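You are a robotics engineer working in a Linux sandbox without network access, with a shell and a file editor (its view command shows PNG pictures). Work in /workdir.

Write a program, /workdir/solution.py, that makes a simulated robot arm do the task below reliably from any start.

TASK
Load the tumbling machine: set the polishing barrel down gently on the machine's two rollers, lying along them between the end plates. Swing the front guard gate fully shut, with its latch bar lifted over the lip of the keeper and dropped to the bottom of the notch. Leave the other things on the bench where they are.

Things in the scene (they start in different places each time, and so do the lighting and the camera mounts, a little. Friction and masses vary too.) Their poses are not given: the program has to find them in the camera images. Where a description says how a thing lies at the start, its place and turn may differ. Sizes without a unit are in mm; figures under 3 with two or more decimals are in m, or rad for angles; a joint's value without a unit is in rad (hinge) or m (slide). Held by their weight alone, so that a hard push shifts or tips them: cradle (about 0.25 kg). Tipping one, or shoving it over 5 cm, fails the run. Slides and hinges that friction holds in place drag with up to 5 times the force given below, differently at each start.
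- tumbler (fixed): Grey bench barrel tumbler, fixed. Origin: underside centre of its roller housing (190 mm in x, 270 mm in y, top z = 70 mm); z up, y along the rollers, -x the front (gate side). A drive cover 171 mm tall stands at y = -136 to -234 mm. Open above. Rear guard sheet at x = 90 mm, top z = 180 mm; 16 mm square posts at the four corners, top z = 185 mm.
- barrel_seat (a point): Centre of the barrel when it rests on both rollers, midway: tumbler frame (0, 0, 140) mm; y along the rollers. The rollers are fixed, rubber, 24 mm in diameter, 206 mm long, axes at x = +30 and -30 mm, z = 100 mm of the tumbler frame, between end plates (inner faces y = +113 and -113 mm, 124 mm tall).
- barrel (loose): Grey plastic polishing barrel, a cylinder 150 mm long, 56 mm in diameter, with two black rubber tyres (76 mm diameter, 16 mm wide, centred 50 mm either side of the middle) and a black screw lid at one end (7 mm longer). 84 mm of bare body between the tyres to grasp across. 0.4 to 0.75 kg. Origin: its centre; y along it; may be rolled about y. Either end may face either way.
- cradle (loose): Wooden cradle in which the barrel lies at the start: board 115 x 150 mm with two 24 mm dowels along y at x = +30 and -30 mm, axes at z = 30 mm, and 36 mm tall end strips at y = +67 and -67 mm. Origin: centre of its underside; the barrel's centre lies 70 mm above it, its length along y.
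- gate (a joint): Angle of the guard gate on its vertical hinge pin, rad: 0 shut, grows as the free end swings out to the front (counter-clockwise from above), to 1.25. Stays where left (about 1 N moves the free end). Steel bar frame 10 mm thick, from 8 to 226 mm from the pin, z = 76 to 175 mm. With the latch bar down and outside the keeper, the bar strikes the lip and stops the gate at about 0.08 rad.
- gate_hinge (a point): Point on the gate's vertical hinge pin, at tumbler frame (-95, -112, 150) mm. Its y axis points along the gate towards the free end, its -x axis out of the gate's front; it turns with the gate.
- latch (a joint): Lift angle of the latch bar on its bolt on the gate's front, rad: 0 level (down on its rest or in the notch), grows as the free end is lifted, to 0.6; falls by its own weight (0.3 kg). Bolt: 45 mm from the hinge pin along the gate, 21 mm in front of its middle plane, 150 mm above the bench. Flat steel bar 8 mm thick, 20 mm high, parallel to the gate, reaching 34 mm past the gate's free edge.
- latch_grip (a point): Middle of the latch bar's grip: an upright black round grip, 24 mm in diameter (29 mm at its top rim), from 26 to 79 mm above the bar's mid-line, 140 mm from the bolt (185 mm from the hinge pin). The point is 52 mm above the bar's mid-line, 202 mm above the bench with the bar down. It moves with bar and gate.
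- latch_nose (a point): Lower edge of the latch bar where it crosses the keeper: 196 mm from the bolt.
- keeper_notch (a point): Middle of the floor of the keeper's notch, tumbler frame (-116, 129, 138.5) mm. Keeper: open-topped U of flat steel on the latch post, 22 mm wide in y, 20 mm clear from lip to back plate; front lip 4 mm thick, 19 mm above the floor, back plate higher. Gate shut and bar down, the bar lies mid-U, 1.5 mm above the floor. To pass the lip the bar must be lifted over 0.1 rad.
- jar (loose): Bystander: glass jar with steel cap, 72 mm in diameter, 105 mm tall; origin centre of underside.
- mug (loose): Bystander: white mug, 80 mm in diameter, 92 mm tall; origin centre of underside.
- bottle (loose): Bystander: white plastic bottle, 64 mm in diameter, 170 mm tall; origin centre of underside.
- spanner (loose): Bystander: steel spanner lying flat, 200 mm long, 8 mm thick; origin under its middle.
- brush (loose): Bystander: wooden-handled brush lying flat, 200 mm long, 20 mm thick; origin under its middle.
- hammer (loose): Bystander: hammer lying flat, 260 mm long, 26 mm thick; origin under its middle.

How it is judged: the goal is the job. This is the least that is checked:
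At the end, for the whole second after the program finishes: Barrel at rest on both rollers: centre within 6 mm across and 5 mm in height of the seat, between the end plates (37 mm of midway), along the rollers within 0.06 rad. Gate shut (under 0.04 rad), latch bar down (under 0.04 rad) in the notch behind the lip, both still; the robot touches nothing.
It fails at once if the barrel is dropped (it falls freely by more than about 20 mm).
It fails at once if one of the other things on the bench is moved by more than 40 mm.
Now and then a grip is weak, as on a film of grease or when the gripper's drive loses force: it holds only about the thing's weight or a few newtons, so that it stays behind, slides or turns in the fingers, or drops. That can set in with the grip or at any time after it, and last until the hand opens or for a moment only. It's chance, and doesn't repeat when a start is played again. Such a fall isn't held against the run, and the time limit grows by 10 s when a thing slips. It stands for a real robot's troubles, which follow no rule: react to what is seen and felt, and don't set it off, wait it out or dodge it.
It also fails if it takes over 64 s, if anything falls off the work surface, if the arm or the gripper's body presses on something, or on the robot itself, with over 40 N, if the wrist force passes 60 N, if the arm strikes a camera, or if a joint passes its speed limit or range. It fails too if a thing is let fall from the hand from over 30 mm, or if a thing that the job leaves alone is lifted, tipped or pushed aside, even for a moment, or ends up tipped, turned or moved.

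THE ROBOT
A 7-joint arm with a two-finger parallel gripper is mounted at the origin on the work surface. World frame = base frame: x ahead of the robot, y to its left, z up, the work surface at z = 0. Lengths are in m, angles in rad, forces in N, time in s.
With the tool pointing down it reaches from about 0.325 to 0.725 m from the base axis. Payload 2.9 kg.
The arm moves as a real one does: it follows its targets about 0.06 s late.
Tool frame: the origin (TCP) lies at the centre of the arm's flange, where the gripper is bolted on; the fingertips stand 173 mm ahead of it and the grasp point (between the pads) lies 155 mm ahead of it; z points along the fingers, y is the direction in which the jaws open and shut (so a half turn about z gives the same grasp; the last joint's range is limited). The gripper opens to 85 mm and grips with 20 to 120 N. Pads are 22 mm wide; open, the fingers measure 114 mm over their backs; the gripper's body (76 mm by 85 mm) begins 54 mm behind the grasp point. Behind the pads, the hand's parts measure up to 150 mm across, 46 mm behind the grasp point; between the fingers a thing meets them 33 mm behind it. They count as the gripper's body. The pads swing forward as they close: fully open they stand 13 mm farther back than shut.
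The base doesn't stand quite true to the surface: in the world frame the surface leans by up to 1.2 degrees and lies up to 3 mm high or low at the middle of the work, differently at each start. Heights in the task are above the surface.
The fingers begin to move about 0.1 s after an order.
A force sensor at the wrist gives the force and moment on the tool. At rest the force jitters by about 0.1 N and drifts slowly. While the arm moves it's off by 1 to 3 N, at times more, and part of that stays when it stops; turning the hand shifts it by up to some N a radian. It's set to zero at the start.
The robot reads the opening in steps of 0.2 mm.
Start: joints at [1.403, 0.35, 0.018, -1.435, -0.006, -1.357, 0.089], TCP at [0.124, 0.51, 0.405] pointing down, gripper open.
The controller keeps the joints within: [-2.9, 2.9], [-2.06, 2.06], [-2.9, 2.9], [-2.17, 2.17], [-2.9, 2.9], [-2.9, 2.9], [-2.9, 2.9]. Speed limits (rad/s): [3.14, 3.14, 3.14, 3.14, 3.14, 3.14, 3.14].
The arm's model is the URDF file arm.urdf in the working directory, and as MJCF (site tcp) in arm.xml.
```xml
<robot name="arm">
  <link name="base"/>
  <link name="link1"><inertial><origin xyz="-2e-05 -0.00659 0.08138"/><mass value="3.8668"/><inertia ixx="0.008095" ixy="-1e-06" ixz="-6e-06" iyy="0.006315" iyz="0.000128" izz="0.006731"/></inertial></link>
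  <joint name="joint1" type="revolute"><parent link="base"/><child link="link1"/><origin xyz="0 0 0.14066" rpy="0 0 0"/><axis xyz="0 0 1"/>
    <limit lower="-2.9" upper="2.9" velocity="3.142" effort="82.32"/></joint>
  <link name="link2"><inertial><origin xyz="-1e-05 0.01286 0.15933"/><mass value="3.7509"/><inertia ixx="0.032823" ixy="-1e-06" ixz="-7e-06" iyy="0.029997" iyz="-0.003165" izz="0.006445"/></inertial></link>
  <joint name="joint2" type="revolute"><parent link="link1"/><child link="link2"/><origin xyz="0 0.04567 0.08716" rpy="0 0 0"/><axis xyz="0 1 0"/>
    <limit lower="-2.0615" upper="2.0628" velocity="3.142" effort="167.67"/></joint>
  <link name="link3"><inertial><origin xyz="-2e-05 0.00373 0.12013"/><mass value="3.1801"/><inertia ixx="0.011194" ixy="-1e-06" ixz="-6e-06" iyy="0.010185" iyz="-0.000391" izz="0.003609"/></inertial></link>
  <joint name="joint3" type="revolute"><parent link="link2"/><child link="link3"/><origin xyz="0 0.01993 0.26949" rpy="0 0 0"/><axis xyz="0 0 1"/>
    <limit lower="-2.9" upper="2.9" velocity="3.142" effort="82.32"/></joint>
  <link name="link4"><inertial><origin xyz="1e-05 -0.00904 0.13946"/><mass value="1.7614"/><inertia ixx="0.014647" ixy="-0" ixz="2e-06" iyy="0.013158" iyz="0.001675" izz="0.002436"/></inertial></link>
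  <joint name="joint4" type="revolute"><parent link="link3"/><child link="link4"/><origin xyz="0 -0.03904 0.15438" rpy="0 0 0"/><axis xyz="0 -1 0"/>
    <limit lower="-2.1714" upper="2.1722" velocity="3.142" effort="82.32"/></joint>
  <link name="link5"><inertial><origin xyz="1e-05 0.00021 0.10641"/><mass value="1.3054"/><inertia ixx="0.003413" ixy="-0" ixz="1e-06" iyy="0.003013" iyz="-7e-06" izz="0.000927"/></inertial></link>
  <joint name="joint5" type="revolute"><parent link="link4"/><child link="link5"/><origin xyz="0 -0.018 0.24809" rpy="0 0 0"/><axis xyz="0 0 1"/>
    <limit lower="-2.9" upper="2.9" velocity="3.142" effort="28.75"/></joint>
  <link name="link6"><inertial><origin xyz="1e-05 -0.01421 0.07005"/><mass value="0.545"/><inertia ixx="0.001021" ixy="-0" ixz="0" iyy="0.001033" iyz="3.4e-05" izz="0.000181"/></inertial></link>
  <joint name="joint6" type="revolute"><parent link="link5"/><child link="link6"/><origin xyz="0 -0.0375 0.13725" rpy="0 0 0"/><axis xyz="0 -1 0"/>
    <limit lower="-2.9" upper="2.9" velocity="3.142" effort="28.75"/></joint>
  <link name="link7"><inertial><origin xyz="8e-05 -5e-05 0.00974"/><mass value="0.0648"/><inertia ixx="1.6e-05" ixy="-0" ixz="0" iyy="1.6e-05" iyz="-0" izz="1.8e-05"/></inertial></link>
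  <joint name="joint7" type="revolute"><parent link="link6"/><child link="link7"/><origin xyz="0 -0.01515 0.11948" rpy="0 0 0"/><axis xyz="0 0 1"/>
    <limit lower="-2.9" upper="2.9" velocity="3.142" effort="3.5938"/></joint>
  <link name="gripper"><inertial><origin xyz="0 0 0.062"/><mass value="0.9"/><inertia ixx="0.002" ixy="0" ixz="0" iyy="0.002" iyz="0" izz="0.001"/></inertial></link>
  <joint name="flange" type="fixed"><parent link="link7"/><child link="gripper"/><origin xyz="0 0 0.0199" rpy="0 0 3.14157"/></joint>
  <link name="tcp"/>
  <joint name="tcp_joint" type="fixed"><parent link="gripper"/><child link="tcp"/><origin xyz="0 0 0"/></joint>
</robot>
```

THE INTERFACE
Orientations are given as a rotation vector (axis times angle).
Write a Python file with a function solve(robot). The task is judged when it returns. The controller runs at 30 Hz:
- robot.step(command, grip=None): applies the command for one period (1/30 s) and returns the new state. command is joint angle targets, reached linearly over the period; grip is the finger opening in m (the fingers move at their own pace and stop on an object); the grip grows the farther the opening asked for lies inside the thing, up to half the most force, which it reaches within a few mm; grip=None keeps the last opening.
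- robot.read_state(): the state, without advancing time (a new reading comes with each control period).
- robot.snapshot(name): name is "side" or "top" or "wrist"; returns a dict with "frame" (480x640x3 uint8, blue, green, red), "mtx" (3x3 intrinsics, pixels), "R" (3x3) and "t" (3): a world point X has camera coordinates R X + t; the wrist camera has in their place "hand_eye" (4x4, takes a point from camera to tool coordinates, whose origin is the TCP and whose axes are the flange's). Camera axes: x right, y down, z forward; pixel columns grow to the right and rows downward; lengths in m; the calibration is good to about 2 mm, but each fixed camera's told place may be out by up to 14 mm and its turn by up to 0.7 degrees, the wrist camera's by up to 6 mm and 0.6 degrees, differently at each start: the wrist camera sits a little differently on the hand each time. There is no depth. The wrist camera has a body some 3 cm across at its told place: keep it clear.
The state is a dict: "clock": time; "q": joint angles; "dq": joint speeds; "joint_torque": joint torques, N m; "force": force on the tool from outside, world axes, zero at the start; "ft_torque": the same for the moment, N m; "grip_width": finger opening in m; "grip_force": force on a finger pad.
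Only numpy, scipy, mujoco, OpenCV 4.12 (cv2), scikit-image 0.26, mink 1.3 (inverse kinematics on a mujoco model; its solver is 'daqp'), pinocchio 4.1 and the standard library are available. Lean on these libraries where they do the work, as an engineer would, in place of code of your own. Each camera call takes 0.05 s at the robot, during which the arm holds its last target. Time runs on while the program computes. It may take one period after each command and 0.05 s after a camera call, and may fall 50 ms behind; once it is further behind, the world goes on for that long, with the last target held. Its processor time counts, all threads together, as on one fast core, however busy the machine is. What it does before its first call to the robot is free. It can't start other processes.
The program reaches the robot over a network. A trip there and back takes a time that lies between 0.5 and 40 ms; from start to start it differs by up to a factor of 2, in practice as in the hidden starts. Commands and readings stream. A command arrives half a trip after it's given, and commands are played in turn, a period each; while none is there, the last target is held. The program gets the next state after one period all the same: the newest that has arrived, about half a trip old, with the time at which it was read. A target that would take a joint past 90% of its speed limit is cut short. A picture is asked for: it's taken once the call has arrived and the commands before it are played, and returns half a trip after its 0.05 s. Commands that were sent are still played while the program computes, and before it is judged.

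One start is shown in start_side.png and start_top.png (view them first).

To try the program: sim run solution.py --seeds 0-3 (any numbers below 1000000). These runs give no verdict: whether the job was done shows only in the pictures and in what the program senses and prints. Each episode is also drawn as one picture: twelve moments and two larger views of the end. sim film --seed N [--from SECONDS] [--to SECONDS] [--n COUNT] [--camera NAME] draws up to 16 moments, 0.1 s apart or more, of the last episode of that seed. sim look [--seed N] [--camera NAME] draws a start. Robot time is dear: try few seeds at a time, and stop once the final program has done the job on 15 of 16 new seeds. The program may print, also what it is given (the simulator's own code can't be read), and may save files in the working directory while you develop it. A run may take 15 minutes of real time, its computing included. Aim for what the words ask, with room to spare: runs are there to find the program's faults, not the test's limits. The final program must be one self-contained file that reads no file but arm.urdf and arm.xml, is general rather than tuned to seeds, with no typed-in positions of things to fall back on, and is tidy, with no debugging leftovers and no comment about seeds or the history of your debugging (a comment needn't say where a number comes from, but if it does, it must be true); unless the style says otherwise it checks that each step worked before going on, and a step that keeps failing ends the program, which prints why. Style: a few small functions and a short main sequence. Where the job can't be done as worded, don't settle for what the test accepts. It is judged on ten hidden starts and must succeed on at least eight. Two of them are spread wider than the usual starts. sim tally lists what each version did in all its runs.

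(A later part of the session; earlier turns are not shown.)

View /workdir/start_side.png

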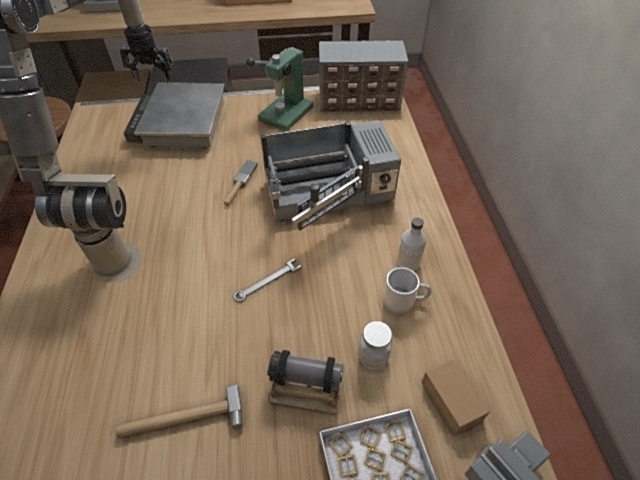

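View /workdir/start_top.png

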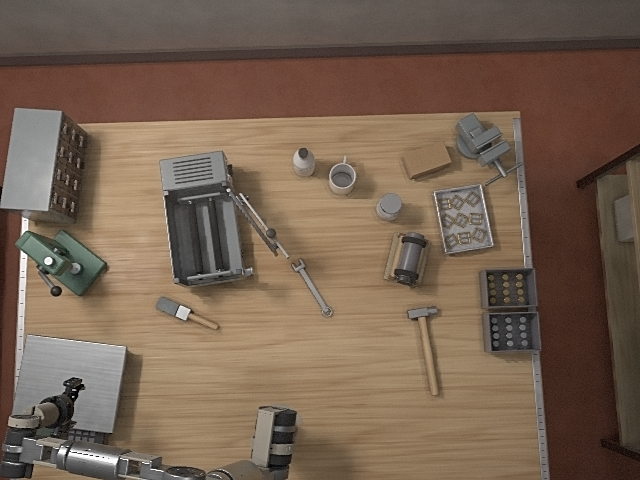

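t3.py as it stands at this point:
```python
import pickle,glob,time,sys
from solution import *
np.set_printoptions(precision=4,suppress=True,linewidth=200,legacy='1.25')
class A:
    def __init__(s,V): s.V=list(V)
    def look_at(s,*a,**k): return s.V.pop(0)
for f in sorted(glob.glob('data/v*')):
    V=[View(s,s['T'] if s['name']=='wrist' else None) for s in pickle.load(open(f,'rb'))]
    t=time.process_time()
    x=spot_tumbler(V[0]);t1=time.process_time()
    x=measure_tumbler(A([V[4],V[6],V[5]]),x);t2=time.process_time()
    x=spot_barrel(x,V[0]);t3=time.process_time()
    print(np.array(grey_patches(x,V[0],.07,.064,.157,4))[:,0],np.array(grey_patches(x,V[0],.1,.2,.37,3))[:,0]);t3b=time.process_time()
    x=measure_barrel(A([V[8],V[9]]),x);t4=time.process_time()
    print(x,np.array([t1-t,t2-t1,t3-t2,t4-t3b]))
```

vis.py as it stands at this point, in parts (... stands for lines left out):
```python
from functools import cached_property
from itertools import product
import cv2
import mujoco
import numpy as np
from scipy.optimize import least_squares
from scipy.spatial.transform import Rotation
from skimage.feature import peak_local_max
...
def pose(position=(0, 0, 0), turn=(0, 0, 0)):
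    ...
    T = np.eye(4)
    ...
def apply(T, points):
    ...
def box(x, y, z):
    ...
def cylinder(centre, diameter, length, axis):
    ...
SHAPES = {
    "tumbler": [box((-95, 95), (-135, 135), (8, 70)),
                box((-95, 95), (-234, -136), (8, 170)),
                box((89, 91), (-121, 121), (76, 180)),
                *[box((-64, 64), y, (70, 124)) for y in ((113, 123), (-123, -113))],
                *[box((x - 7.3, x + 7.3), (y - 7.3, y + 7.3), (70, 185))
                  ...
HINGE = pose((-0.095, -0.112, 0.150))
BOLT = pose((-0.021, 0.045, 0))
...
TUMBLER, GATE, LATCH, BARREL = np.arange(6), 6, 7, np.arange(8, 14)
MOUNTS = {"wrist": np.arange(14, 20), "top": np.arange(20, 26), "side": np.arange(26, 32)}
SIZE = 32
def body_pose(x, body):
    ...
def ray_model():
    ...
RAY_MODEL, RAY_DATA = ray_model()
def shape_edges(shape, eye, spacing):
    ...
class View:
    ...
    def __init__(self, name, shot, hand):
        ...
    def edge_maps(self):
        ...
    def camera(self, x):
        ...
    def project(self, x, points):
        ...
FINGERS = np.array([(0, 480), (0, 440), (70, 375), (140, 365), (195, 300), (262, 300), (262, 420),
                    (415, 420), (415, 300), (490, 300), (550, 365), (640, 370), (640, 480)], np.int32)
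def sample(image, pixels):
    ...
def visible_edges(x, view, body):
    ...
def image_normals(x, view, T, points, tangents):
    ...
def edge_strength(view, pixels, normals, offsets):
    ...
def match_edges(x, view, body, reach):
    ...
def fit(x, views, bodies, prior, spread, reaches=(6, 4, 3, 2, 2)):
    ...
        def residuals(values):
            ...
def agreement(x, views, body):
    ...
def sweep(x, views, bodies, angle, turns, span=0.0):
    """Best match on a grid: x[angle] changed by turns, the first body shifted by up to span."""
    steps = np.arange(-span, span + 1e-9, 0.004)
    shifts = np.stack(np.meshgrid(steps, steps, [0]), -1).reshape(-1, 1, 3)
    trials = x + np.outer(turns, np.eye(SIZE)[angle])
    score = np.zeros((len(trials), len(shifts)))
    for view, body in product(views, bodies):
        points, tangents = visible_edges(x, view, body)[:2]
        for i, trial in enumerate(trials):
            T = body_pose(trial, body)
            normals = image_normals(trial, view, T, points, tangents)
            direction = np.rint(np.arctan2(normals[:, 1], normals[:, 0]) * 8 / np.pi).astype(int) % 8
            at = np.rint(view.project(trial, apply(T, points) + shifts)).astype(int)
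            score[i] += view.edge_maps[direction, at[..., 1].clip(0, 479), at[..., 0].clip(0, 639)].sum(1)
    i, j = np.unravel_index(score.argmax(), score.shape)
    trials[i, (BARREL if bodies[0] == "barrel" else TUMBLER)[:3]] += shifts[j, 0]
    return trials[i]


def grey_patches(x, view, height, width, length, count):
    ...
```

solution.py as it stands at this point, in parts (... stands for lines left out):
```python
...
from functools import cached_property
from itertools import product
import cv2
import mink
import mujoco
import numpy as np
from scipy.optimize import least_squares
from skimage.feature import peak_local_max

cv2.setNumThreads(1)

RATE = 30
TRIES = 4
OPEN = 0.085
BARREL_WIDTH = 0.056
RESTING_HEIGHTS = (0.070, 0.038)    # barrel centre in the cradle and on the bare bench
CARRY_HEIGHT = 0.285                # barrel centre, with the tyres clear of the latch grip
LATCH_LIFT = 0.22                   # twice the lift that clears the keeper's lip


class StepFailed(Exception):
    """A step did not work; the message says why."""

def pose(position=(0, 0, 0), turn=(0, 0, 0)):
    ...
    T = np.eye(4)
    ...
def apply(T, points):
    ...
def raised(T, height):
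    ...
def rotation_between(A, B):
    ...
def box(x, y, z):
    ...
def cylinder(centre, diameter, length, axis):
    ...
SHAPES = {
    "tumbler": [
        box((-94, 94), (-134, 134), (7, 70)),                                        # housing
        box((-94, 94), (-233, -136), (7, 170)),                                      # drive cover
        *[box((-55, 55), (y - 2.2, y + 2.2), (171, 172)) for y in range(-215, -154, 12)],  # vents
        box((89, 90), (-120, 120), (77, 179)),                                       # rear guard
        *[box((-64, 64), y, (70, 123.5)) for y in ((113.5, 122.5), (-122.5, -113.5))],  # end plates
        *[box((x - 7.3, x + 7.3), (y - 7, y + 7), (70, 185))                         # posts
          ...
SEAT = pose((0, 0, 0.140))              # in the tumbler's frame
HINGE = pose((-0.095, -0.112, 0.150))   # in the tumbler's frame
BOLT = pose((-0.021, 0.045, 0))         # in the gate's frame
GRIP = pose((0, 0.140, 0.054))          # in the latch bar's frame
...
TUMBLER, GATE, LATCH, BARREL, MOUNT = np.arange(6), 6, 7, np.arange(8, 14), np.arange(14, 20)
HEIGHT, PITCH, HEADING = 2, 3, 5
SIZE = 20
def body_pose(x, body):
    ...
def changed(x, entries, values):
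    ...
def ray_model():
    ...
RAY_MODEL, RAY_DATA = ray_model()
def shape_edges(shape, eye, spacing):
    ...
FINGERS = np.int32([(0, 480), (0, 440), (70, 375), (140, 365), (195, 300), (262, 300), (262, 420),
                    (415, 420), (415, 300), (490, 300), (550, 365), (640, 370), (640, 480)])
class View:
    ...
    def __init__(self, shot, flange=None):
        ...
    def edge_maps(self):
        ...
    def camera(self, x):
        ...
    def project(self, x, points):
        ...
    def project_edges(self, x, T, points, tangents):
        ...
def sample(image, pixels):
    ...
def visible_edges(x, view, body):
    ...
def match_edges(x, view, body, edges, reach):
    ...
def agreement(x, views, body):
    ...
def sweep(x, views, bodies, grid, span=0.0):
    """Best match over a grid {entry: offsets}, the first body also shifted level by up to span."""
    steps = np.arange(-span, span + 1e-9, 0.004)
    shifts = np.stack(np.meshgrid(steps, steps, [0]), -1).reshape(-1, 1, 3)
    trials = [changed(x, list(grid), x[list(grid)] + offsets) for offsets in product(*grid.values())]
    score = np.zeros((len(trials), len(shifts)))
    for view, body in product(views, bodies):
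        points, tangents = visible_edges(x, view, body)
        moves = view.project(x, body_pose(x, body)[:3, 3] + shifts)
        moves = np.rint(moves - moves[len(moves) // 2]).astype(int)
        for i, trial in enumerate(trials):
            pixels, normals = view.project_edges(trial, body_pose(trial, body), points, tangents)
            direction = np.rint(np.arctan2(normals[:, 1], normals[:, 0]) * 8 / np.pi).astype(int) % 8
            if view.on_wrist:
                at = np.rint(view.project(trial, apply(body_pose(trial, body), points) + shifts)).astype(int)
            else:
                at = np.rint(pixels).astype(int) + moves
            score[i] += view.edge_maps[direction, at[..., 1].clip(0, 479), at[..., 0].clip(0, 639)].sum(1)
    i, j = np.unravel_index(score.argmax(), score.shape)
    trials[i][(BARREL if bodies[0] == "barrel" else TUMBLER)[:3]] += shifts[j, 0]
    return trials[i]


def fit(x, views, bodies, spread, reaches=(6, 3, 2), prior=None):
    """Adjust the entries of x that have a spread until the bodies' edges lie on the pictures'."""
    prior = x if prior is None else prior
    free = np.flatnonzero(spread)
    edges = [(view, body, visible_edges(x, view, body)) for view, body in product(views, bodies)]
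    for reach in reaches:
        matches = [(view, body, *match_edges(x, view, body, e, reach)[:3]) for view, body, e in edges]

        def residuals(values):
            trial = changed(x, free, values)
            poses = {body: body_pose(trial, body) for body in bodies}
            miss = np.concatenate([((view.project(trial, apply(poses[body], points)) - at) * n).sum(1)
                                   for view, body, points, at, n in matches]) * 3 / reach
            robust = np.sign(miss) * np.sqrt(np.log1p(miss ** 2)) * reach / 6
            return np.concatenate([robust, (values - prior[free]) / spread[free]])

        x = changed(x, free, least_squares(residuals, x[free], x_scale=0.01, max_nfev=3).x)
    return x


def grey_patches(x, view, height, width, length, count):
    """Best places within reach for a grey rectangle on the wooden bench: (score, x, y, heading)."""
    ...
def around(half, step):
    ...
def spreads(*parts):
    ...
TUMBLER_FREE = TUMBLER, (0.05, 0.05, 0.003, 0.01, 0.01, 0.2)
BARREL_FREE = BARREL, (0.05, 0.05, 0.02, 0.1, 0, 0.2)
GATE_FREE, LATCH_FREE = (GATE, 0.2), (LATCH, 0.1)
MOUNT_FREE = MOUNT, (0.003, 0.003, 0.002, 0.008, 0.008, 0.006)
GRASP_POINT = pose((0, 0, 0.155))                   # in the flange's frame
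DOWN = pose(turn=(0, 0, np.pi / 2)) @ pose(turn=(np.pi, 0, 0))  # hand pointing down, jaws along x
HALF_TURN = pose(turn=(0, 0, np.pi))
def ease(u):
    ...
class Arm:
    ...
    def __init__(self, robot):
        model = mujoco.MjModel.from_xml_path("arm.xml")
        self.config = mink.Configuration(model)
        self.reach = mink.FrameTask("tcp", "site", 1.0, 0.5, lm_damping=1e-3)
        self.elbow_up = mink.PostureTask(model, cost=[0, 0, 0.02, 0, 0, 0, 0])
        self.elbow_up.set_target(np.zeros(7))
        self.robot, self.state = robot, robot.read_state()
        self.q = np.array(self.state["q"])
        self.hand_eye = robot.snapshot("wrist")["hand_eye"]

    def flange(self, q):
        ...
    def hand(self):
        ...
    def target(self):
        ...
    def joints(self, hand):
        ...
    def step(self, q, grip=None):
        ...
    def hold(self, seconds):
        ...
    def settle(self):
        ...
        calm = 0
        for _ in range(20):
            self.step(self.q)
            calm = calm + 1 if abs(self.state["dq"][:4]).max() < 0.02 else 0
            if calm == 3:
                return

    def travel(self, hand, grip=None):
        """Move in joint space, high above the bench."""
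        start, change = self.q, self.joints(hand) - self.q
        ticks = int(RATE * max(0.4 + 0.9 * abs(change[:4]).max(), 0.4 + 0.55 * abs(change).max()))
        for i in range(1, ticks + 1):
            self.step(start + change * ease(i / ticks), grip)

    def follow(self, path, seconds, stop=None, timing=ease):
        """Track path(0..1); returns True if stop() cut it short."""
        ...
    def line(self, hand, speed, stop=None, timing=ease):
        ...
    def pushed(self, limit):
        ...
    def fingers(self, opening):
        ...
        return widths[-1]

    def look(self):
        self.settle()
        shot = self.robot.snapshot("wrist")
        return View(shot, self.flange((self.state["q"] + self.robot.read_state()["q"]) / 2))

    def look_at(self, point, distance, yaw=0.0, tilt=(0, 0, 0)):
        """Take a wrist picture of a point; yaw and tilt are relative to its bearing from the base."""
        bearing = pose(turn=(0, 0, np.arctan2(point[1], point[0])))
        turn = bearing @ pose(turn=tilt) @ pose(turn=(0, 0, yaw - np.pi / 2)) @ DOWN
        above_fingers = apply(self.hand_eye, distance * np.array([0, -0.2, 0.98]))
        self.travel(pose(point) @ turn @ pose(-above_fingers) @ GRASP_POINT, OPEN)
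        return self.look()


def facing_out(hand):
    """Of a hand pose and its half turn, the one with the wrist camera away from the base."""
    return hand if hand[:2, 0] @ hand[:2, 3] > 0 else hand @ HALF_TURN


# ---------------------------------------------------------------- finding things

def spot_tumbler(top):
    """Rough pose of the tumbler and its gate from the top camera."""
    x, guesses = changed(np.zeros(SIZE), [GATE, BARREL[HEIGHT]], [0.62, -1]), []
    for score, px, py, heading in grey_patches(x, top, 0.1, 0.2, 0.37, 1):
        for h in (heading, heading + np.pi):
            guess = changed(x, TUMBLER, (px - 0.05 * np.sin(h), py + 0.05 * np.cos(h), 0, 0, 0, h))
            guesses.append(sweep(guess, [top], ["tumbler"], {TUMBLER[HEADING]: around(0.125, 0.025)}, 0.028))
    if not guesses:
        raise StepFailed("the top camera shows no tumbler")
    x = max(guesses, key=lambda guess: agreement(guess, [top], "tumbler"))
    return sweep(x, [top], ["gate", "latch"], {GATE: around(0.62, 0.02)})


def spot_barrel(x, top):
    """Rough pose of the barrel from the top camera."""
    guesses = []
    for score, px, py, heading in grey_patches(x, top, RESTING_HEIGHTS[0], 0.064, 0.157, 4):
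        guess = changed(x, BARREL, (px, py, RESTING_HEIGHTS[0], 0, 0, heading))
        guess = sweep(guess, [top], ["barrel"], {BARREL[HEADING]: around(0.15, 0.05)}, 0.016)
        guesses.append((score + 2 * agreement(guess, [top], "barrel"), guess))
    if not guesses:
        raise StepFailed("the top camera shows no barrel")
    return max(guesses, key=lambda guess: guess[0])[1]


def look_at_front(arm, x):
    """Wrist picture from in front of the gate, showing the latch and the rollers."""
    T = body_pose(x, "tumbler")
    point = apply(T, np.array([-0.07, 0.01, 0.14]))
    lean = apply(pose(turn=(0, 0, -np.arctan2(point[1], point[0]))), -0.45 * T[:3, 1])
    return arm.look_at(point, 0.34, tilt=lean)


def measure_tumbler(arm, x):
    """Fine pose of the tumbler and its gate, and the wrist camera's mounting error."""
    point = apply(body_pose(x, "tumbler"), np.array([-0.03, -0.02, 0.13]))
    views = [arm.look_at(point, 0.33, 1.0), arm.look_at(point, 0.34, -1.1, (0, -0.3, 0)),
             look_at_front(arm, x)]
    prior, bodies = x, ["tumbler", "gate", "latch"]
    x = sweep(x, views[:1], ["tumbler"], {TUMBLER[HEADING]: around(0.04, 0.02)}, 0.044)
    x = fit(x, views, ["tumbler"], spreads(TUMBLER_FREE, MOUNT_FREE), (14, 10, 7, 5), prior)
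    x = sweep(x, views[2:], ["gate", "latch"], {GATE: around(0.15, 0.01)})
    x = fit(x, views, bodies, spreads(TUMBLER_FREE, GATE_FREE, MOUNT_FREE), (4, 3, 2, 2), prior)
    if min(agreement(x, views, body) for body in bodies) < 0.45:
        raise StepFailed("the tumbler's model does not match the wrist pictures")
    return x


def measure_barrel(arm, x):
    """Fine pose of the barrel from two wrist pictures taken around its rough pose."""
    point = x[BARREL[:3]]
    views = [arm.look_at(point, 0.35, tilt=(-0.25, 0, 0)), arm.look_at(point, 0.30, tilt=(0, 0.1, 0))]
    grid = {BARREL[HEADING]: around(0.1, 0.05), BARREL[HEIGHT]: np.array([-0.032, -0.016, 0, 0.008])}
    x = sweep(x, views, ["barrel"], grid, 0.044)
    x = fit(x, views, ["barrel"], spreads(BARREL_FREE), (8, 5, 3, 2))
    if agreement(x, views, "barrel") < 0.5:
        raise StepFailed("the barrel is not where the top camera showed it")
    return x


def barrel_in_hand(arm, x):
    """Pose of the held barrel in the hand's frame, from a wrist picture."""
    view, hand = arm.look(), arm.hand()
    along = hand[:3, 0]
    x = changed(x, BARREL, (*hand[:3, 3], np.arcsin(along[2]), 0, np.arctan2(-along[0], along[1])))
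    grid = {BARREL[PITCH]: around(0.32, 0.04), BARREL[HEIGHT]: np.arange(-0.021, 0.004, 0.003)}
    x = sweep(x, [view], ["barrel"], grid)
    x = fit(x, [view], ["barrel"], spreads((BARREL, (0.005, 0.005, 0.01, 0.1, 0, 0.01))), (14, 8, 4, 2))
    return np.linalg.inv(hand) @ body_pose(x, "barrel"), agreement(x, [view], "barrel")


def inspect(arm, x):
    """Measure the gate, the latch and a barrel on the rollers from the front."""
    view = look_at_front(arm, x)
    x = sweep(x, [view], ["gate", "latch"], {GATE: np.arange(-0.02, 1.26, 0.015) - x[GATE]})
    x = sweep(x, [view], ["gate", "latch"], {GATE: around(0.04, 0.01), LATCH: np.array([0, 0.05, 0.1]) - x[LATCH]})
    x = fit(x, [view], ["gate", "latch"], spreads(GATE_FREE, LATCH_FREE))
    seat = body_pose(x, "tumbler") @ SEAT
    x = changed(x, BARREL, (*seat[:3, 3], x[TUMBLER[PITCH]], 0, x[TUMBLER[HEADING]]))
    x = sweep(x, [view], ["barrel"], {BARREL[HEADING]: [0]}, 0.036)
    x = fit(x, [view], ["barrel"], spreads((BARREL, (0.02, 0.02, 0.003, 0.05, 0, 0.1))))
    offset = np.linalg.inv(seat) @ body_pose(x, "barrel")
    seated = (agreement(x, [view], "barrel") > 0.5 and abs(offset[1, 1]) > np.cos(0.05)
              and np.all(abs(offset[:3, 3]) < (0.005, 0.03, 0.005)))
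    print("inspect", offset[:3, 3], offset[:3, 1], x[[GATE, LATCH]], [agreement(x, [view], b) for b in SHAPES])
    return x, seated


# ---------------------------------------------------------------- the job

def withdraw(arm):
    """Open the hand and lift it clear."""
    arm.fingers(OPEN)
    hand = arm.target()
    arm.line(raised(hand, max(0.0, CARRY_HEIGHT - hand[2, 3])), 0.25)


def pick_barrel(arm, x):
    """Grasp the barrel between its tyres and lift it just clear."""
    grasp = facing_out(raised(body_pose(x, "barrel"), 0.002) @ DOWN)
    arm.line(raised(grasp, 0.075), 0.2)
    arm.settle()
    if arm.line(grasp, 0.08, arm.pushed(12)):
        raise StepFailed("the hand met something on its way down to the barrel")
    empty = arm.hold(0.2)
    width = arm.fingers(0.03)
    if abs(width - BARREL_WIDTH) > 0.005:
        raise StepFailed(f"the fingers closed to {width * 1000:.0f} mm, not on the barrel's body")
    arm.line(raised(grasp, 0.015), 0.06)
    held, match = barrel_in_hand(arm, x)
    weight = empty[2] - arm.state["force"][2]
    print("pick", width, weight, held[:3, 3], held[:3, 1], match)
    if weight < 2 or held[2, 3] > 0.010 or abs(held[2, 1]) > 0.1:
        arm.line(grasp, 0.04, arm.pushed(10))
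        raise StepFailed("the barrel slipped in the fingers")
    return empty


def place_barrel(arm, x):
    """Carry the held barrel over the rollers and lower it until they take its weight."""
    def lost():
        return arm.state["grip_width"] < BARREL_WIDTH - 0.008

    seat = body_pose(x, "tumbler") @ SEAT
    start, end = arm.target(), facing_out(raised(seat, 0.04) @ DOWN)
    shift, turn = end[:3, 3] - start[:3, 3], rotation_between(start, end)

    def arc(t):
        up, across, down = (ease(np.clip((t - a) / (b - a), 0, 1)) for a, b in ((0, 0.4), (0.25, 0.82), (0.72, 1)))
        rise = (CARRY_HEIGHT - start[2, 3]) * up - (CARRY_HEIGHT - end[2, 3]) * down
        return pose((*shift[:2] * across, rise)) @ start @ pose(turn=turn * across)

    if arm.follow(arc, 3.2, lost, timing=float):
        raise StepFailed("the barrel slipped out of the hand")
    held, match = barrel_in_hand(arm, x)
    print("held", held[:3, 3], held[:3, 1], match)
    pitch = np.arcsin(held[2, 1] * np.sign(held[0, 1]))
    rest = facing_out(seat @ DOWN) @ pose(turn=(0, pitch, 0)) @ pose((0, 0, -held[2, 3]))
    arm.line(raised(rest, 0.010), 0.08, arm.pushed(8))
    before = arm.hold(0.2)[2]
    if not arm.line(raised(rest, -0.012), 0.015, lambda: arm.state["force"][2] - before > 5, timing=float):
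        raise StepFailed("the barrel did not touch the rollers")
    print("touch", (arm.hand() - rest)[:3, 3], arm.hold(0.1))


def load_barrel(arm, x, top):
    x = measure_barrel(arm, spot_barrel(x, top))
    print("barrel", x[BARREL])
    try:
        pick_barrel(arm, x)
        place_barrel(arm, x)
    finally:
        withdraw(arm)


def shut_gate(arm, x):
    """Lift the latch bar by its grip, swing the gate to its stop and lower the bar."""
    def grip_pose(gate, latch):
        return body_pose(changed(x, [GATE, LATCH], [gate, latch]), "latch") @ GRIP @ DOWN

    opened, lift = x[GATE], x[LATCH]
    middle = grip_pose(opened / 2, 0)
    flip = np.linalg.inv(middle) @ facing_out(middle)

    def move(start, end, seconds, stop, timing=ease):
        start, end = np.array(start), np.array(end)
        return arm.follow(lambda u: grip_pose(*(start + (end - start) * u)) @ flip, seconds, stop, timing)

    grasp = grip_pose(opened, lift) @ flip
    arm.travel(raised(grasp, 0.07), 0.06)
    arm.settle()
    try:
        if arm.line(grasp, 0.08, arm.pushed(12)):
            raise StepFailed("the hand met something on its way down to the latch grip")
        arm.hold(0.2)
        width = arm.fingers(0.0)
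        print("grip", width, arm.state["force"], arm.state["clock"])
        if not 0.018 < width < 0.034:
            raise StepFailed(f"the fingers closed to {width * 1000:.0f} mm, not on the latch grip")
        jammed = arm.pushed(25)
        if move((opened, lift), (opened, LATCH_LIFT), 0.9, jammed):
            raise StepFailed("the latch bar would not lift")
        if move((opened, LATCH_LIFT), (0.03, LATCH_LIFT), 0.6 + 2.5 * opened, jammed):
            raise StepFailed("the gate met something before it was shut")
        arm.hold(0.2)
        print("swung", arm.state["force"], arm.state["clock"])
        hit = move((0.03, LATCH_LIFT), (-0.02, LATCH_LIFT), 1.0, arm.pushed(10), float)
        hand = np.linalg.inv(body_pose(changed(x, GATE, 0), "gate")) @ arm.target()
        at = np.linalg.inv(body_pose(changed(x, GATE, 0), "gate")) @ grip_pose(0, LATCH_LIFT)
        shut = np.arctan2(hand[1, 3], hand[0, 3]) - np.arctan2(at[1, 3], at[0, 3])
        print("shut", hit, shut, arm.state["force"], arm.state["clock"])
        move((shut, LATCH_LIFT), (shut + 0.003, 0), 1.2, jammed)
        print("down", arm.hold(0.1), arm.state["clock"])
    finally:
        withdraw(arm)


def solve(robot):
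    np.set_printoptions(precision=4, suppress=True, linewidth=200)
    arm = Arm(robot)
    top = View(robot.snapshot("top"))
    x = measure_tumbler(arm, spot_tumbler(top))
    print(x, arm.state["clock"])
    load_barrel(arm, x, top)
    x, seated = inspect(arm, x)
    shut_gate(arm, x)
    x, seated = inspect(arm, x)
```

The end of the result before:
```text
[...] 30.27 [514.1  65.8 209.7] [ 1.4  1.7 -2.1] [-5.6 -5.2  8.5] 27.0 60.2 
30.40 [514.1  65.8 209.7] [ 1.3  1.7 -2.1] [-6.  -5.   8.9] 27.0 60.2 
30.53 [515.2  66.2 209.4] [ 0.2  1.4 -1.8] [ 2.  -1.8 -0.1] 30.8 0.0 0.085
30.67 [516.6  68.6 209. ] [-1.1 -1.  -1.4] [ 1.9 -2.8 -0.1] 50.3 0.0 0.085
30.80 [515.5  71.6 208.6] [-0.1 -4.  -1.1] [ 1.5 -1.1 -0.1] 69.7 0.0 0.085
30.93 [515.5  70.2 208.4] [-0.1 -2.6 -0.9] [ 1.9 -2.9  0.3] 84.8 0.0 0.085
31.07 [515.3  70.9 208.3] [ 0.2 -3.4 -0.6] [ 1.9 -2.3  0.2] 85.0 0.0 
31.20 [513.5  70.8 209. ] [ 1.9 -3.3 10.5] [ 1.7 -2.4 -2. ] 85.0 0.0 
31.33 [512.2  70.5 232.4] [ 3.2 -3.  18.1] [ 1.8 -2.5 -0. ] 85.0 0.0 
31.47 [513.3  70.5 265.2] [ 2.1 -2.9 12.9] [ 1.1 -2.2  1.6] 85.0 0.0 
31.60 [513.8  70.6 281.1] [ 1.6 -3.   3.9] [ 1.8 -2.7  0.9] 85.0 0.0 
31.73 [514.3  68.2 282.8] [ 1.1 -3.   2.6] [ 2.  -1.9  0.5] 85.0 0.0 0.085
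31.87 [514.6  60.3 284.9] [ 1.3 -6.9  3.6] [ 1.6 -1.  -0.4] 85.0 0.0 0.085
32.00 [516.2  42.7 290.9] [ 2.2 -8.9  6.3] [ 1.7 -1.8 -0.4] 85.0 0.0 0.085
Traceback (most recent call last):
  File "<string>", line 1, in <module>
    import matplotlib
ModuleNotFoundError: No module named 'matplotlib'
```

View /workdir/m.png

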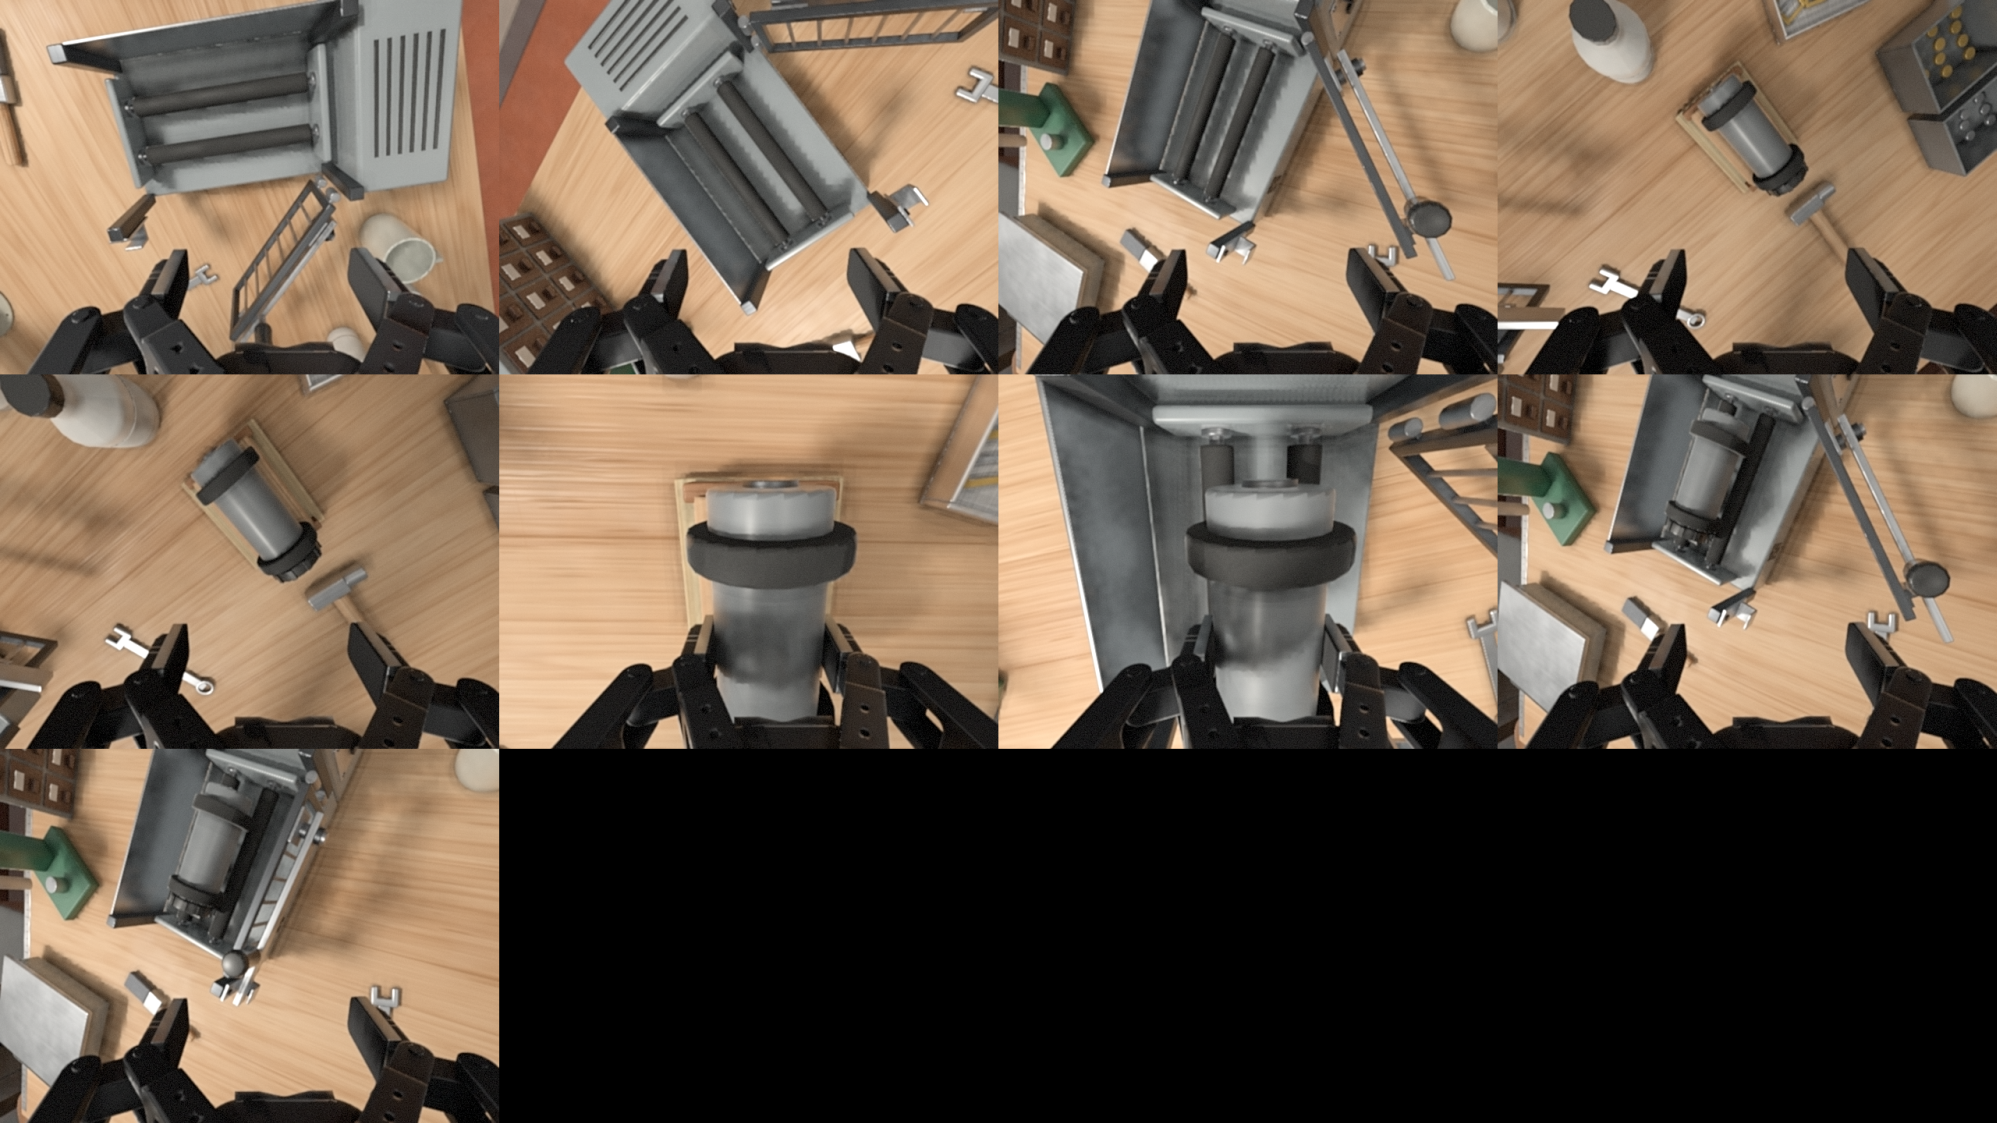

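```bash
cd /workdir; python - <<'E'
s=open('solution.py').read()
def rep(a,b):
    global s
    assert s.count(a)==1,a
    s=s.replace(a,b)
rep('''        def residuals(values):
            trial = changed(x, free, values)
''','''        def residuals(step):
            trial = changed(x, free, x[free] + step)
''')
rep("(values - prior[free]) / spread[free]","(trial - prior)[free] / spread[free]")
rep("x = changed(x, free, least_squares(residuals, x[free], x_scale=0.01, max_nfev=3).x)","x = changed(x, free, x[free] + least_squares(residuals, np.zeros(len(free)), max_nfev=4).x)")
rep('''        moves = view.project(x, body_pose(x, body)[:3, 3] + shifts)
        moves = np.rint(moves - moves[len(moves) // 2]).astype(int)
''','')
rep('''            pixels, normals = view.project_edges(trial, body_pose(trial, body), points, tangents)
''','''            T = body_pose(trial, body)
            normals = view.project_edges(trial, T, points, tangents)[1]
''')
rep('''            if view.on_wrist:
                at = np.rint(view.project(trial, apply(body_pose(trial, body), points) + shifts)).astype(int)
            else:
                at = np.rint(pixels).astype(int) + moves
''','''            at = np.rint(view.project(trial, apply(T, points) + shifts)).astype(int)
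''')
rep("0.4 + 0.9 * abs(change[:4]).max(), 0.4 + 0.55 * abs(change).max()","0.55 + 1.0 * abs(change[:4]).max(), 0.4 + 0.8 * abs(change).max()")
rep('''    def travel(self, hand, grip=None):
        """Move in joint space, high above the bench."""
        start, change = self.q, self.joints(hand) - self.q
''','''    def travel(self, q, grip=OPEN):
        """Move in joint space, high above the bench."""
        start, change = self.q, q - self.q
''')
rep("self.travel(pose(point) @ turn @ pose(-above_fingers) @ GRASP_POINT, OPEN)\n        return self.look()\n",'''self.travel(self.joints(pose(point) @ turn @ pose(-above_fingers) @ GRASP_POINT))
        return self.look()

    def survey(self):
        """Take a top picture with the arm out of the way, raised over its start."""
        self.travel(self.joints(raised(self.start, 0.08)))
        return View(self.robot.snapshot("top"))
''')
rep('''        self.hand_eye = robot''','''        self.start = self.target()
        self.hand_eye = robot''')
rep('''RESTING_HEIGHTS = (0.070, 0.038)    # barrel centre in the cradle and on the bare bench
''','''CRADLE_HEIGHT = 0.070               # barrel centre; it is 32 mm lower on the bare bench
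''')
s=s[:s.index("# ---------------------------------------------------------------- finding things")]
s+='''# ---------------------------------------------------------------- finding things

def without_barrel(x):
    """The estimate with the barrel's place marked as unknown."""
    return changed(x, BARREL[HEIGHT], -1)


def tyre_contrast(x, view):
    """How much darker both tyres look than the body between them, from 0 to 1."""
    T = body_pose(x, "barrel")
    eye = apply(np.linalg.inv(T), view.camera(x)[:3, 3])
    angles = np.arctan2(eye[2], eye[0]) + around(0.6, 0.2)
    rings = [[(r * np.cos(a), y, r * np.sin(a)) for a in angles]
             for y, r in ((-0.05, 0.038), (0.05, 0.038), (-0.015, 0.028), (0.015, 0.028))]
    shade = np.median(sample(view.smooth, view.project(x, apply(T, np.array(rings)))), axis=(1, 2))
    return 1 - shade[:2].max() / shade[2:].min()


def barrel_seen(x, views):
    return agreement(x, views, "barrel") > 0.55 and max(tyre_contrast(x, v) for v in views) > 0.15


def spot_tumbler(top):
    """Rough pose of the tumbler and its gate from the top camera."""
    x, guesses = without_barrel(changed(np.zeros(SIZE), GATE, 0.62)), []
    for _, px, py, heading in grey_patches(x, top, 0.1, 0.2, 0.37, 1):
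        for h in (heading, heading + np.pi):
            guess = changed(x, TUMBLER, (px - 0.05 * np.sin(h), py + 0.05 * np.cos(h), 0, 0, 0, h))
            guesses.append(sweep(guess, [top], ["tumbler"], {TUMBLER[HEADING]: around(0.125, 0.025)}, 0.028))
    if not guesses:
        raise StepFailed("the top camera shows no tumbler")
    x = max(guesses, key=lambda guess: agreement(guess, [top], "tumbler"))
    return sweep(x, [top], ["gate", "latch"], {GATE: around(0.62, 0.02)})


def spot_barrel(x, top):
    """Rough pose of the barrel from the top camera."""
    guesses = []
    for score, px, py, heading in grey_patches(x, top, CRADLE_HEIGHT, 0.064, 0.157, 6):
        guess = changed(x, BARREL, (px, py, CRADLE_HEIGHT, 0, 0, heading))
        guess = sweep(guess, [top], ["barrel"], {BARREL[HEADING]: around(0.15, 0.05)}, 0.016)
        score += 2 * agreement(guess, [top], "barrel") + 2 * max(0, tyre_contrast(guess, top))
        guesses.append((score, guess))
    if not guesses:
        raise StepFailed("the top camera shows no barrel")
    print("spot", [round(g[0], 2) for g in guesses])
    return max(guesses, key=lambda guess: guess[0])[1]


def look_at_front(arm, x):
    """Wrist picture from in front of the gate, showing the latch and the rollers."""
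    T = body_pose(x, "tumbler")
    point = apply(T, np.array([-0.07, 0.02, 0.14]))
    lean = apply(pose(turn=(0, 0, -np.arctan2(point[1], point[0]))), -0.5 * T[:3, 1])
    return arm.look_at(point, 0.35, tilt=lean)


def measure_tumbler(arm, x):
    """Fine pose of the tumbler and its gate, and the wrist camera's mounting error."""
    point = apply(body_pose(x, "tumbler"), np.array([-0.03, -0.02, 0.13]))
    views = [arm.look_at(point, 0.33, 1.0), arm.look_at(point, 0.34, -1.1, (0, -0.3, 0)),
             look_at_front(arm, x)]
    prior, bodies = x, ["tumbler", "gate", "latch"]
    x = sweep(x, views, ["tumbler"], {TUMBLER[HEADING]: around(0.04, 0.02)}, 0.048)
    x = fit(x, views, ["tumbler"], spreads(TUMBLER_FREE, MOUNT_FREE), (14, 10, 7, 5), prior)
    x = sweep(x, views, ["gate", "latch"], {GATE: around(0.15, 0.01)})
    x = fit(x, views, bodies, spreads(TUMBLER_FREE, GATE_FREE, MOUNT_FREE), (5, 4, 3, 3, 2, 2), prior)
    print("tumbler", x[:7], x[MOUNT], [round(agreement(x, views, body), 2) for body in bodies])
    if min(agreement(x, views, body) for body in bodies) < 0.55:
        raise StepFailed("the tumbler's model does not match the wrist pictures")
    return x


def measure_barrel(arm, x):
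    """Fine pose of the barrel from two wrist pictures taken around its rough pose."""
    point = x[BARREL[:3]]
    distance = max(0.3, 0.42 - point[2])
    views = [arm.look_at(point, distance, tilt=tilt) for tilt in ((-0.25, 0, 0), (0.05, 0.1, 0))]
    grid = {BARREL[HEADING]: around(0.1, 0.05), BARREL[HEIGHT]: (-0.032, -0.016, 0, 0.01)}
    x = sweep(x, views, ["barrel"], grid, 0.052)
    x = fit(x, views, ["barrel"], spreads(BARREL_FREE), (8, 5, 3, 2))
    print("barrel", x[BARREL], agreement(x, views, "barrel"), [round(tyre_contrast(x, v), 2) for v in views], arm.state["clock"])
    return x if barrel_seen(x, views) else without_barrel(x)


def barrel_in_hand(arm, x):
    """How far the held barrel lies beyond the grasp point, and its turn about the jaw axis."""
    view, hand = arm.look(), arm.hand()
    along = hand[:3, 0]
    x = changed(x, BARREL, (*hand[:3, 3], np.arcsin(along[2]), 0, np.arctan2(-along[0], along[1])))
    grid = {BARREL[PITCH]: around(0.32, 0.04), BARREL[HEIGHT]: np.arange(-0.021, 0.004, 0.003)}
    x = sweep(x, [view], ["barrel"], grid)
    x = fit(x, [view], ["barrel"], spreads((BARREL, (0.005, 0.005, 0.01, 0.1, 0, 0.01))), (14, 8, 4, 2))
    held = np.linalg.inv(hand) @ body_pose(x, "barrel")
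    print("held", held[:3, 3], held[:3, 1], agreement(x, [view], "barrel"), arm.state["clock"])
    return held[2, 3], np.arcsin(held[2, 1])


def inspect(arm, x):
    """Measure the gate, the latch and a barrel in the machine, from the front."""
    view, moving = look_at_front(arm, x), ["gate", "latch"]
    x = changed(without_barrel(x), [GATE, LATCH], (0.3, 0))
    x = sweep(x, [view], moving, {GATE: np.arange(-0.3, 0.96, 0.015)})
    x = sweep(x, [view], moving, {GATE: around(0.06, 0.01), LATCH: (0, 0.05, 0.1)})
    x = fit(x, [view], moving, spreads(GATE_FREE, LATCH_FREE))
    x = changed(x, BARREL, (*seat_pose(x)[:3, 3], x[TUMBLER[PITCH]], 0, x[TUMBLER[HEADING]]))
    x = sweep(x, [view], ["barrel"], {BARREL[HEADING]: around(0.2, 0.1)}, 0.06)
    x = fit(x, [view], ["barrel"], spreads((BARREL, (0.02, 0.02, 0.003, 0.05, 0, 0.1))))
    offset = np.linalg.inv(seat_pose(x)) @ body_pose(x, "barrel")
    print("inspect", offset[:3, 3], offset[:3, 1], x[[GATE, LATCH]], [round(agreement(x, [view], b), 2) for b in SHAPES], tyre_contrast(x, view), arm.state["clock"])
    return x if barrel_seen(x, [view]) else without_barrel(x)


def seat_pose(x):
    return body_pose(x, "tumbler") @ SEAT


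def seated(x):
    """Whether the barrel lies in the groove between the rollers, allowing for measuring error."""
    offset = np.linalg.inv(seat_pose(x)) @ body_pose(x, "barrel")
    return abs(offset[1, 1]) > np.cos(0.06) and np.all(abs(offset[:3, 3]) < (0.008, 0.037, 0.008))


def latched(x):
    return x[GATE] < 0.03 and x[LATCH] < 0.05


# ---------------------------------------------------------------- the job

def withdraw(arm):
    """Open the hand and lift it clear."""
    arm.fingers(OPEN)
    hand = arm.target()
    arm.line(raised(hand, max(0.0, CARRY_HEIGHT - hand[2, 3])), 0.25)


def pick_barrel(arm, x):
    """Grasp the barrel between its tyres and lift it just clear; returns its weight."""
    grasp = facing_out(raised(body_pose(x, "barrel"), 0.002) @ DOWN)
    arm.travel(arm.joints(raised(grasp, CARRY_HEIGHT - 0.02 - grasp[2, 3])))
    arm.line(raised(grasp, 0.06), 0.2)
    if arm.line(grasp, 0.07, arm.pushed(10)):
        raise StepFailed("the hand met something on its way down to the barrel")
    arm.fingers(BARREL_WIDTH + 0.008)
    empty = arm.hold(0.1)[2]
    width = arm.fingers(0.03)
    if abs(width - BARREL_WIDTH) > 0.005:
        raise StepFailed(f"the fingers closed to {width * 1000:.0f} mm, not on the barrel's body")
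    arm.line(raised(grasp, 0.015), 0.05)
    depth, turn = barrel_in_hand(arm, x)
    weight = empty - arm.hold(0.1)[2]
    print("weight", weight, arm.state["grip_force"])
    if weight < 2.5 or depth > 0.009 or abs(turn) > 0.08 or arm.state["grip_force"] < 30:
        arm.line(grasp, 0.04, arm.pushed(10))
        raise StepFailed("the barrel slipped in the fingers")
    return weight


def place_barrel(arm, x, weight):
    """Carry the held barrel over the rollers and lower it until they take its weight."""
    def lost():
        return arm.state["grip_width"] < BARREL_WIDTH - 0.008

    start, seat = arm.target(), facing_out(seat_pose(x) @ DOWN)
    end = raised(seat, 0.04)
    shift, swing = end[:3, 3] - start[:3, 3], rotation_between(start, end)

    def arc(t):
        up, across, down = (ease(np.clip((t - a) / (b - a), 0, 1))
                            for a, b in ((0, 0.4), (0.25, 0.82), (0.72, 1)))
        rise = (CARRY_HEIGHT - start[2, 3]) * up - (CARRY_HEIGHT - end[2, 3]) * down
        return pose((*shift[:2] * across, rise)) @ start @ pose(turn=swing * across)

    if arm.follow(arc, 3.2, lost, timing=float):
        print("The barrel slipped out of the hand.", arm.state["clock"])
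        return
    depth, turn = barrel_in_hand(arm, x)
    rest = seat @ pose(turn=(0, turn, 0)) @ pose((0, 0, -depth))
    hanging = arm.hold(0.1)[2]

    def supported():
        return arm.state["force"][2] - hanging > weight or lost()

    if not arm.line(raised(rest, 0.010), 0.06, supported):
        arm.line(raised(rest, -0.015), 0.015, supported, timing=float)
    print("touch", (arm.hand() - rest)[:3, 3], arm.hold(0.1))


def load_barrel(arm, x):
    """One try at getting the barrel onto the rollers from wherever it lies. Updates x."""
    if x[BARREL[HEIGHT]] < 0:
        x[:] = spot_barrel(x, arm.survey())
    x[:] = measure_barrel(arm, x)
    if x[BARREL[HEIGHT]] < 0:
        raise StepFailed("the wrist camera does not find the barrel")
    try:
        place_barrel(arm, x, pick_barrel(arm, x))
    finally:
        withdraw(arm)
    x[:] = inspect(arm, x)
    if not seated(x):
        raise StepFailed("the barrel is not on the rollers")


def work_latch(arm, x):
    """Lift the latch bar by its grip, swing the gate until it stops and lower the bar."""
    def grip_pose(gate, latch):
        return body_pose(changed(x, [GATE, LATCH], (gate, latch)), "latch") @ GRIP @ DOWN

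    def move(start, end, seconds, stop, timing=ease):
        start, end = np.array(start), np.array(end)
        return arm.follow(lambda u: grip_pose(*(start + (end - start) * u)) @ flip, seconds, stop, timing)

    def gate_angle():
        hinge = np.linalg.inv(body_pose(x, "tumbler") @ HINGE)
        now, shut = (apply(hinge, T[:3, 3]) for T in (arm.hand(), grip_pose(0, LATCH_LIFT)))
        return np.arctan2(now[1], now[0]) - np.arctan2(shut[1], shut[0])

    def blocked():
        force = arm.state["force"] - empty
        return force @ outward > 12 or np.linalg.norm(force) > 25

    opened, near = x[GATE], min(x[GATE], 0.11)
    outward = -body_pose(x, "tumbler")[:3, 0]
    middle = grip_pose(opened / 2, 0)
    flip = np.linalg.inv(middle) @ facing_out(middle)
    grasp = grip_pose(opened, x[LATCH]) @ flip
    arm.travel(arm.joints(raised(grasp, 0.07)), 0.06)
    arm.settle()
    if arm.line(grasp, 0.08, arm.pushed(10)):
        raise StepFailed("the hand met something on its way down to the latch grip")
    empty = arm.hold(0.2)
    width = arm.fingers(0.0)
    if not 0.018 < width < 0.034:
        raise StepFailed(f"the fingers closed to {width * 1000:.0f} mm, not on the latch grip")
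    if move((opened, x[LATCH]), (opened, LATCH_LIFT), 0.9, arm.pushed(25)):
        arm.line(grasp, 0.04)
        raise StepFailed("the latch bar would not lift")
    if not move((opened, LATCH_LIFT), (near, LATCH_LIFT), 0.4 + 2.8 * (opened - near), arm.pushed(25)):
        move((near, LATCH_LIFT), (-0.06, LATCH_LIFT), (near + 0.06) / 0.11, blocked, float)
    arm.hold(0.1)
    stop = gate_angle()
    print("shut", stop, arm.state["force"] - empty, arm.state["clock"])
    arm.line(grip_pose(stop, LATCH_LIFT) @ flip, 0.05)
    lifted = arm.hold(0.1)[2]
    move((stop, LATCH_LIFT), (stop, -0.01), 1.4, lambda: arm.state["force"][2] - lifted > 9)
    print("down", arm.hold(0.1) - empty, arm.hand()[2, 3] - grip_pose(0, 0)[2, 3])


def shut_gate(arm, x):
    """One try at shutting and latching the gate. Updates x."""
    try:
        work_latch(arm, x)
    finally:
        withdraw(arm)
        x[:] = inspect(arm, x)
    if not latched(x):
        raise StepFailed(f"the gate stands at {x[GATE]:.2f} rad and the latch bar at {x[LATCH]:.2f} rad")


def retry(step, *args):
    """Repeat a step until it works, at most TRIES times."""
    for _ in range(TRIES):
        try:
            return step(*args)
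        except StepFailed as why:
            print(f"{step.__name__}: {why}.")
    raise StepFailed(f"{step.__name__} failed {TRIES} times")


def solve(robot):
    arm = Arm(robot)
    try:
        top = View(robot.snapshot("top"))
        x = retry(measure_tumbler, arm, spot_tumbler(top))
        x = spot_barrel(x, top)
        retry(load_barrel, arm, x)
        retry(shut_gate, arm, x)
        if not seated(x):
            raise StepFailed("the barrel is not seen on the rollers after shutting the gate")
        print("Done: the barrel is on the rollers and the gate is shut and latched.")
    except StepFailed as why:
        print(f"Giving up: {why}.")
'''
open('solution.py','w').write(s)
E
OMP_NUM_THREADS=1 python t3.py 2>&1 | head -3; sed -i 's/^    def look_at/    state={"clock":0}\n    def look_at/' t3.py; cat >> t3.py <<'E'
    y=inspect(A([V[5]]),x);print(seated(y))
E
OMP_NUM_THREADS=1 python t3.py
```

```text
tumbler [0.5999 0.2043 0.0012 0.0133 0.0046 1.7727 0.6168] [ 0.003   0.0007 -0.0038  0.0069  0.0021 -0.0024] [0.75, 0.82, 0.86]
spot [3.58, 2.18, 2.26, 1.75, 2.13, 2.12]
[0.8459 0.6592 0.6022 0.5594] [0.9323 0.6279 0.4726]
tumbler [0.5999 0.2043 0.0012 0.0133 0.0046 1.7727 0.6168] [ 0.003   0.0007 -0.0038  0.0069  0.0021 -0.0024] [0.75, 0.82, 0.86]
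spot [3.58, 2.18, 2.26, 1.75, 2.13, 2.12]
[0.8459 0.6592 0.6022 0.5594] [0.9323 0.6279 0.4726]
barrel [ 0.4126 -0.2765  0.0789  0.0373  0.      1.277 ] 0.768025078369906 [0.42, 0.36] 0
[ 0.5999  0.2043  0.0012  0.0133  0.0046  1.7727  0.6168  0.      0.4126 -0.2765  0.0789  0.0373  0.      1.277   0.003   0.0007 -0.0038  0.0069  0.0021 -0.0024] [0.4426 1.3982 0.6175 0.4865]
inspect [-0.0091 -0.0418  0.0011] [-0.0266  0.9996  0.0091] [ 0.616  -0.0122] [0.71, 0.8, 0.89, 0.41] -0.58226407 0
False
tumbler [ 0.5807  0.1657  0.0061 -0.0055 -0.0105  1.3858  0.6684] [-0.0011 -0.0012 -0.0056  0.0052 -0.0055 -0.0019] [0.84, 0.85, 0.86]
spot [3.66, 2.15, 1.99, 1.85, 1.86, 1.52]
[0.8579 0.6506 0.5643 0.5481] [0.9527 0.6131 0.4442]
barrel [ 0.5351 -0.2598  0.0717  0.0042  0.      1.184 ] 0.8575418994413407 [0.48, 0.48] 0
[ 0.5807  0.1657  0.0061 -0.0055 -0.0105  1.3858  0.6684  0.      0.5351 -0.2598  0.0717  0.0042  0.      1.184  -0.0011 -0.0012 -0.0056  0.0052 -0.0055 -0.0019] [0.4292 1.4765 0.6131 0.4134]
inspect [-0.0345 -0.0683 -0.0021] [-0.0048  1.     -0.0007] [0.6678 0.0107] [0.86, 0.81, 0.83, 0.53] -0.57957006 0
False
tumbler [ 0.5662  0.1613  0.0008 -0.0192  0.0002  1.6123  0.6655] [-0.0006  0.0014  0.0002  0.0046  0.003  -0.0053] [0.8, 0.88, 0.83]
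spot [3.57, 1.94, 2.22, 1.9, 1.97, 1.51]
[0.8577 0.652  0.602  0.5537] [0.9225 0.6226 0.448 ]
barrel [ 0.4085 -0.259   0.0659 -0.0012  0.      1.1665] 0.8795986622073578 [0.45, 0.41] 0
[ 0.5662  0.1613  0.0008 -0.0192  0.0002  1.6123  0.6655  0.      0.4085 -0.259   0.0659 -0.0012  0.      1.1665 -0.0006  0.0014  0.0002  0.0046  0.003  -0.0053] [0.3679 1.4123 0.6625 0.4217]
inspect [-0.029  -0.0455 -0.0014] [-0.0022  1.      0.0056] [0.6655 0.0263] [0.7, 0.91, 0.82, 0.47] 0.005833447 0
False
tumbler [ 0.6101  0.1635  0.0085 -0.0007 -0.0029  1.3649  0.8792] [-0.0034 -0.0017 -0.0033  0.0033  0.0077 -0.0027] [0.84, 0.82, 0.86]
spot [3.59, 1.92, 2.15, 2.14, 1.81, 1.7]
[0.911  0.6461 0.6169 0.5937] [0.9435 0.6183 0.4513]
barrel [ 0.4964 -0.392   0.0749  0.0006  0.      1.6113] 0.8798882681564246 [0.45, 0.46] 0
[ 0.6101  0.1635  0.0085 -0.0007 -0.0029  1.3649  0.8792  0.      0.4964 -0.392   0.0749  0.0006  0.      1.6113 -0.0034 -0.0017 -0.0033  0.0033  0.0077 -0.0027] [0.4198 1.4542 0.6138 0.4624]
inspect [-0.0358 -0.0494  0.    ] [-0.0922  0.9953 -0.0312] [0.8784 0.0715] [0.79, 0.88, 0.92, 0.48] -0.24332559 0
False
```

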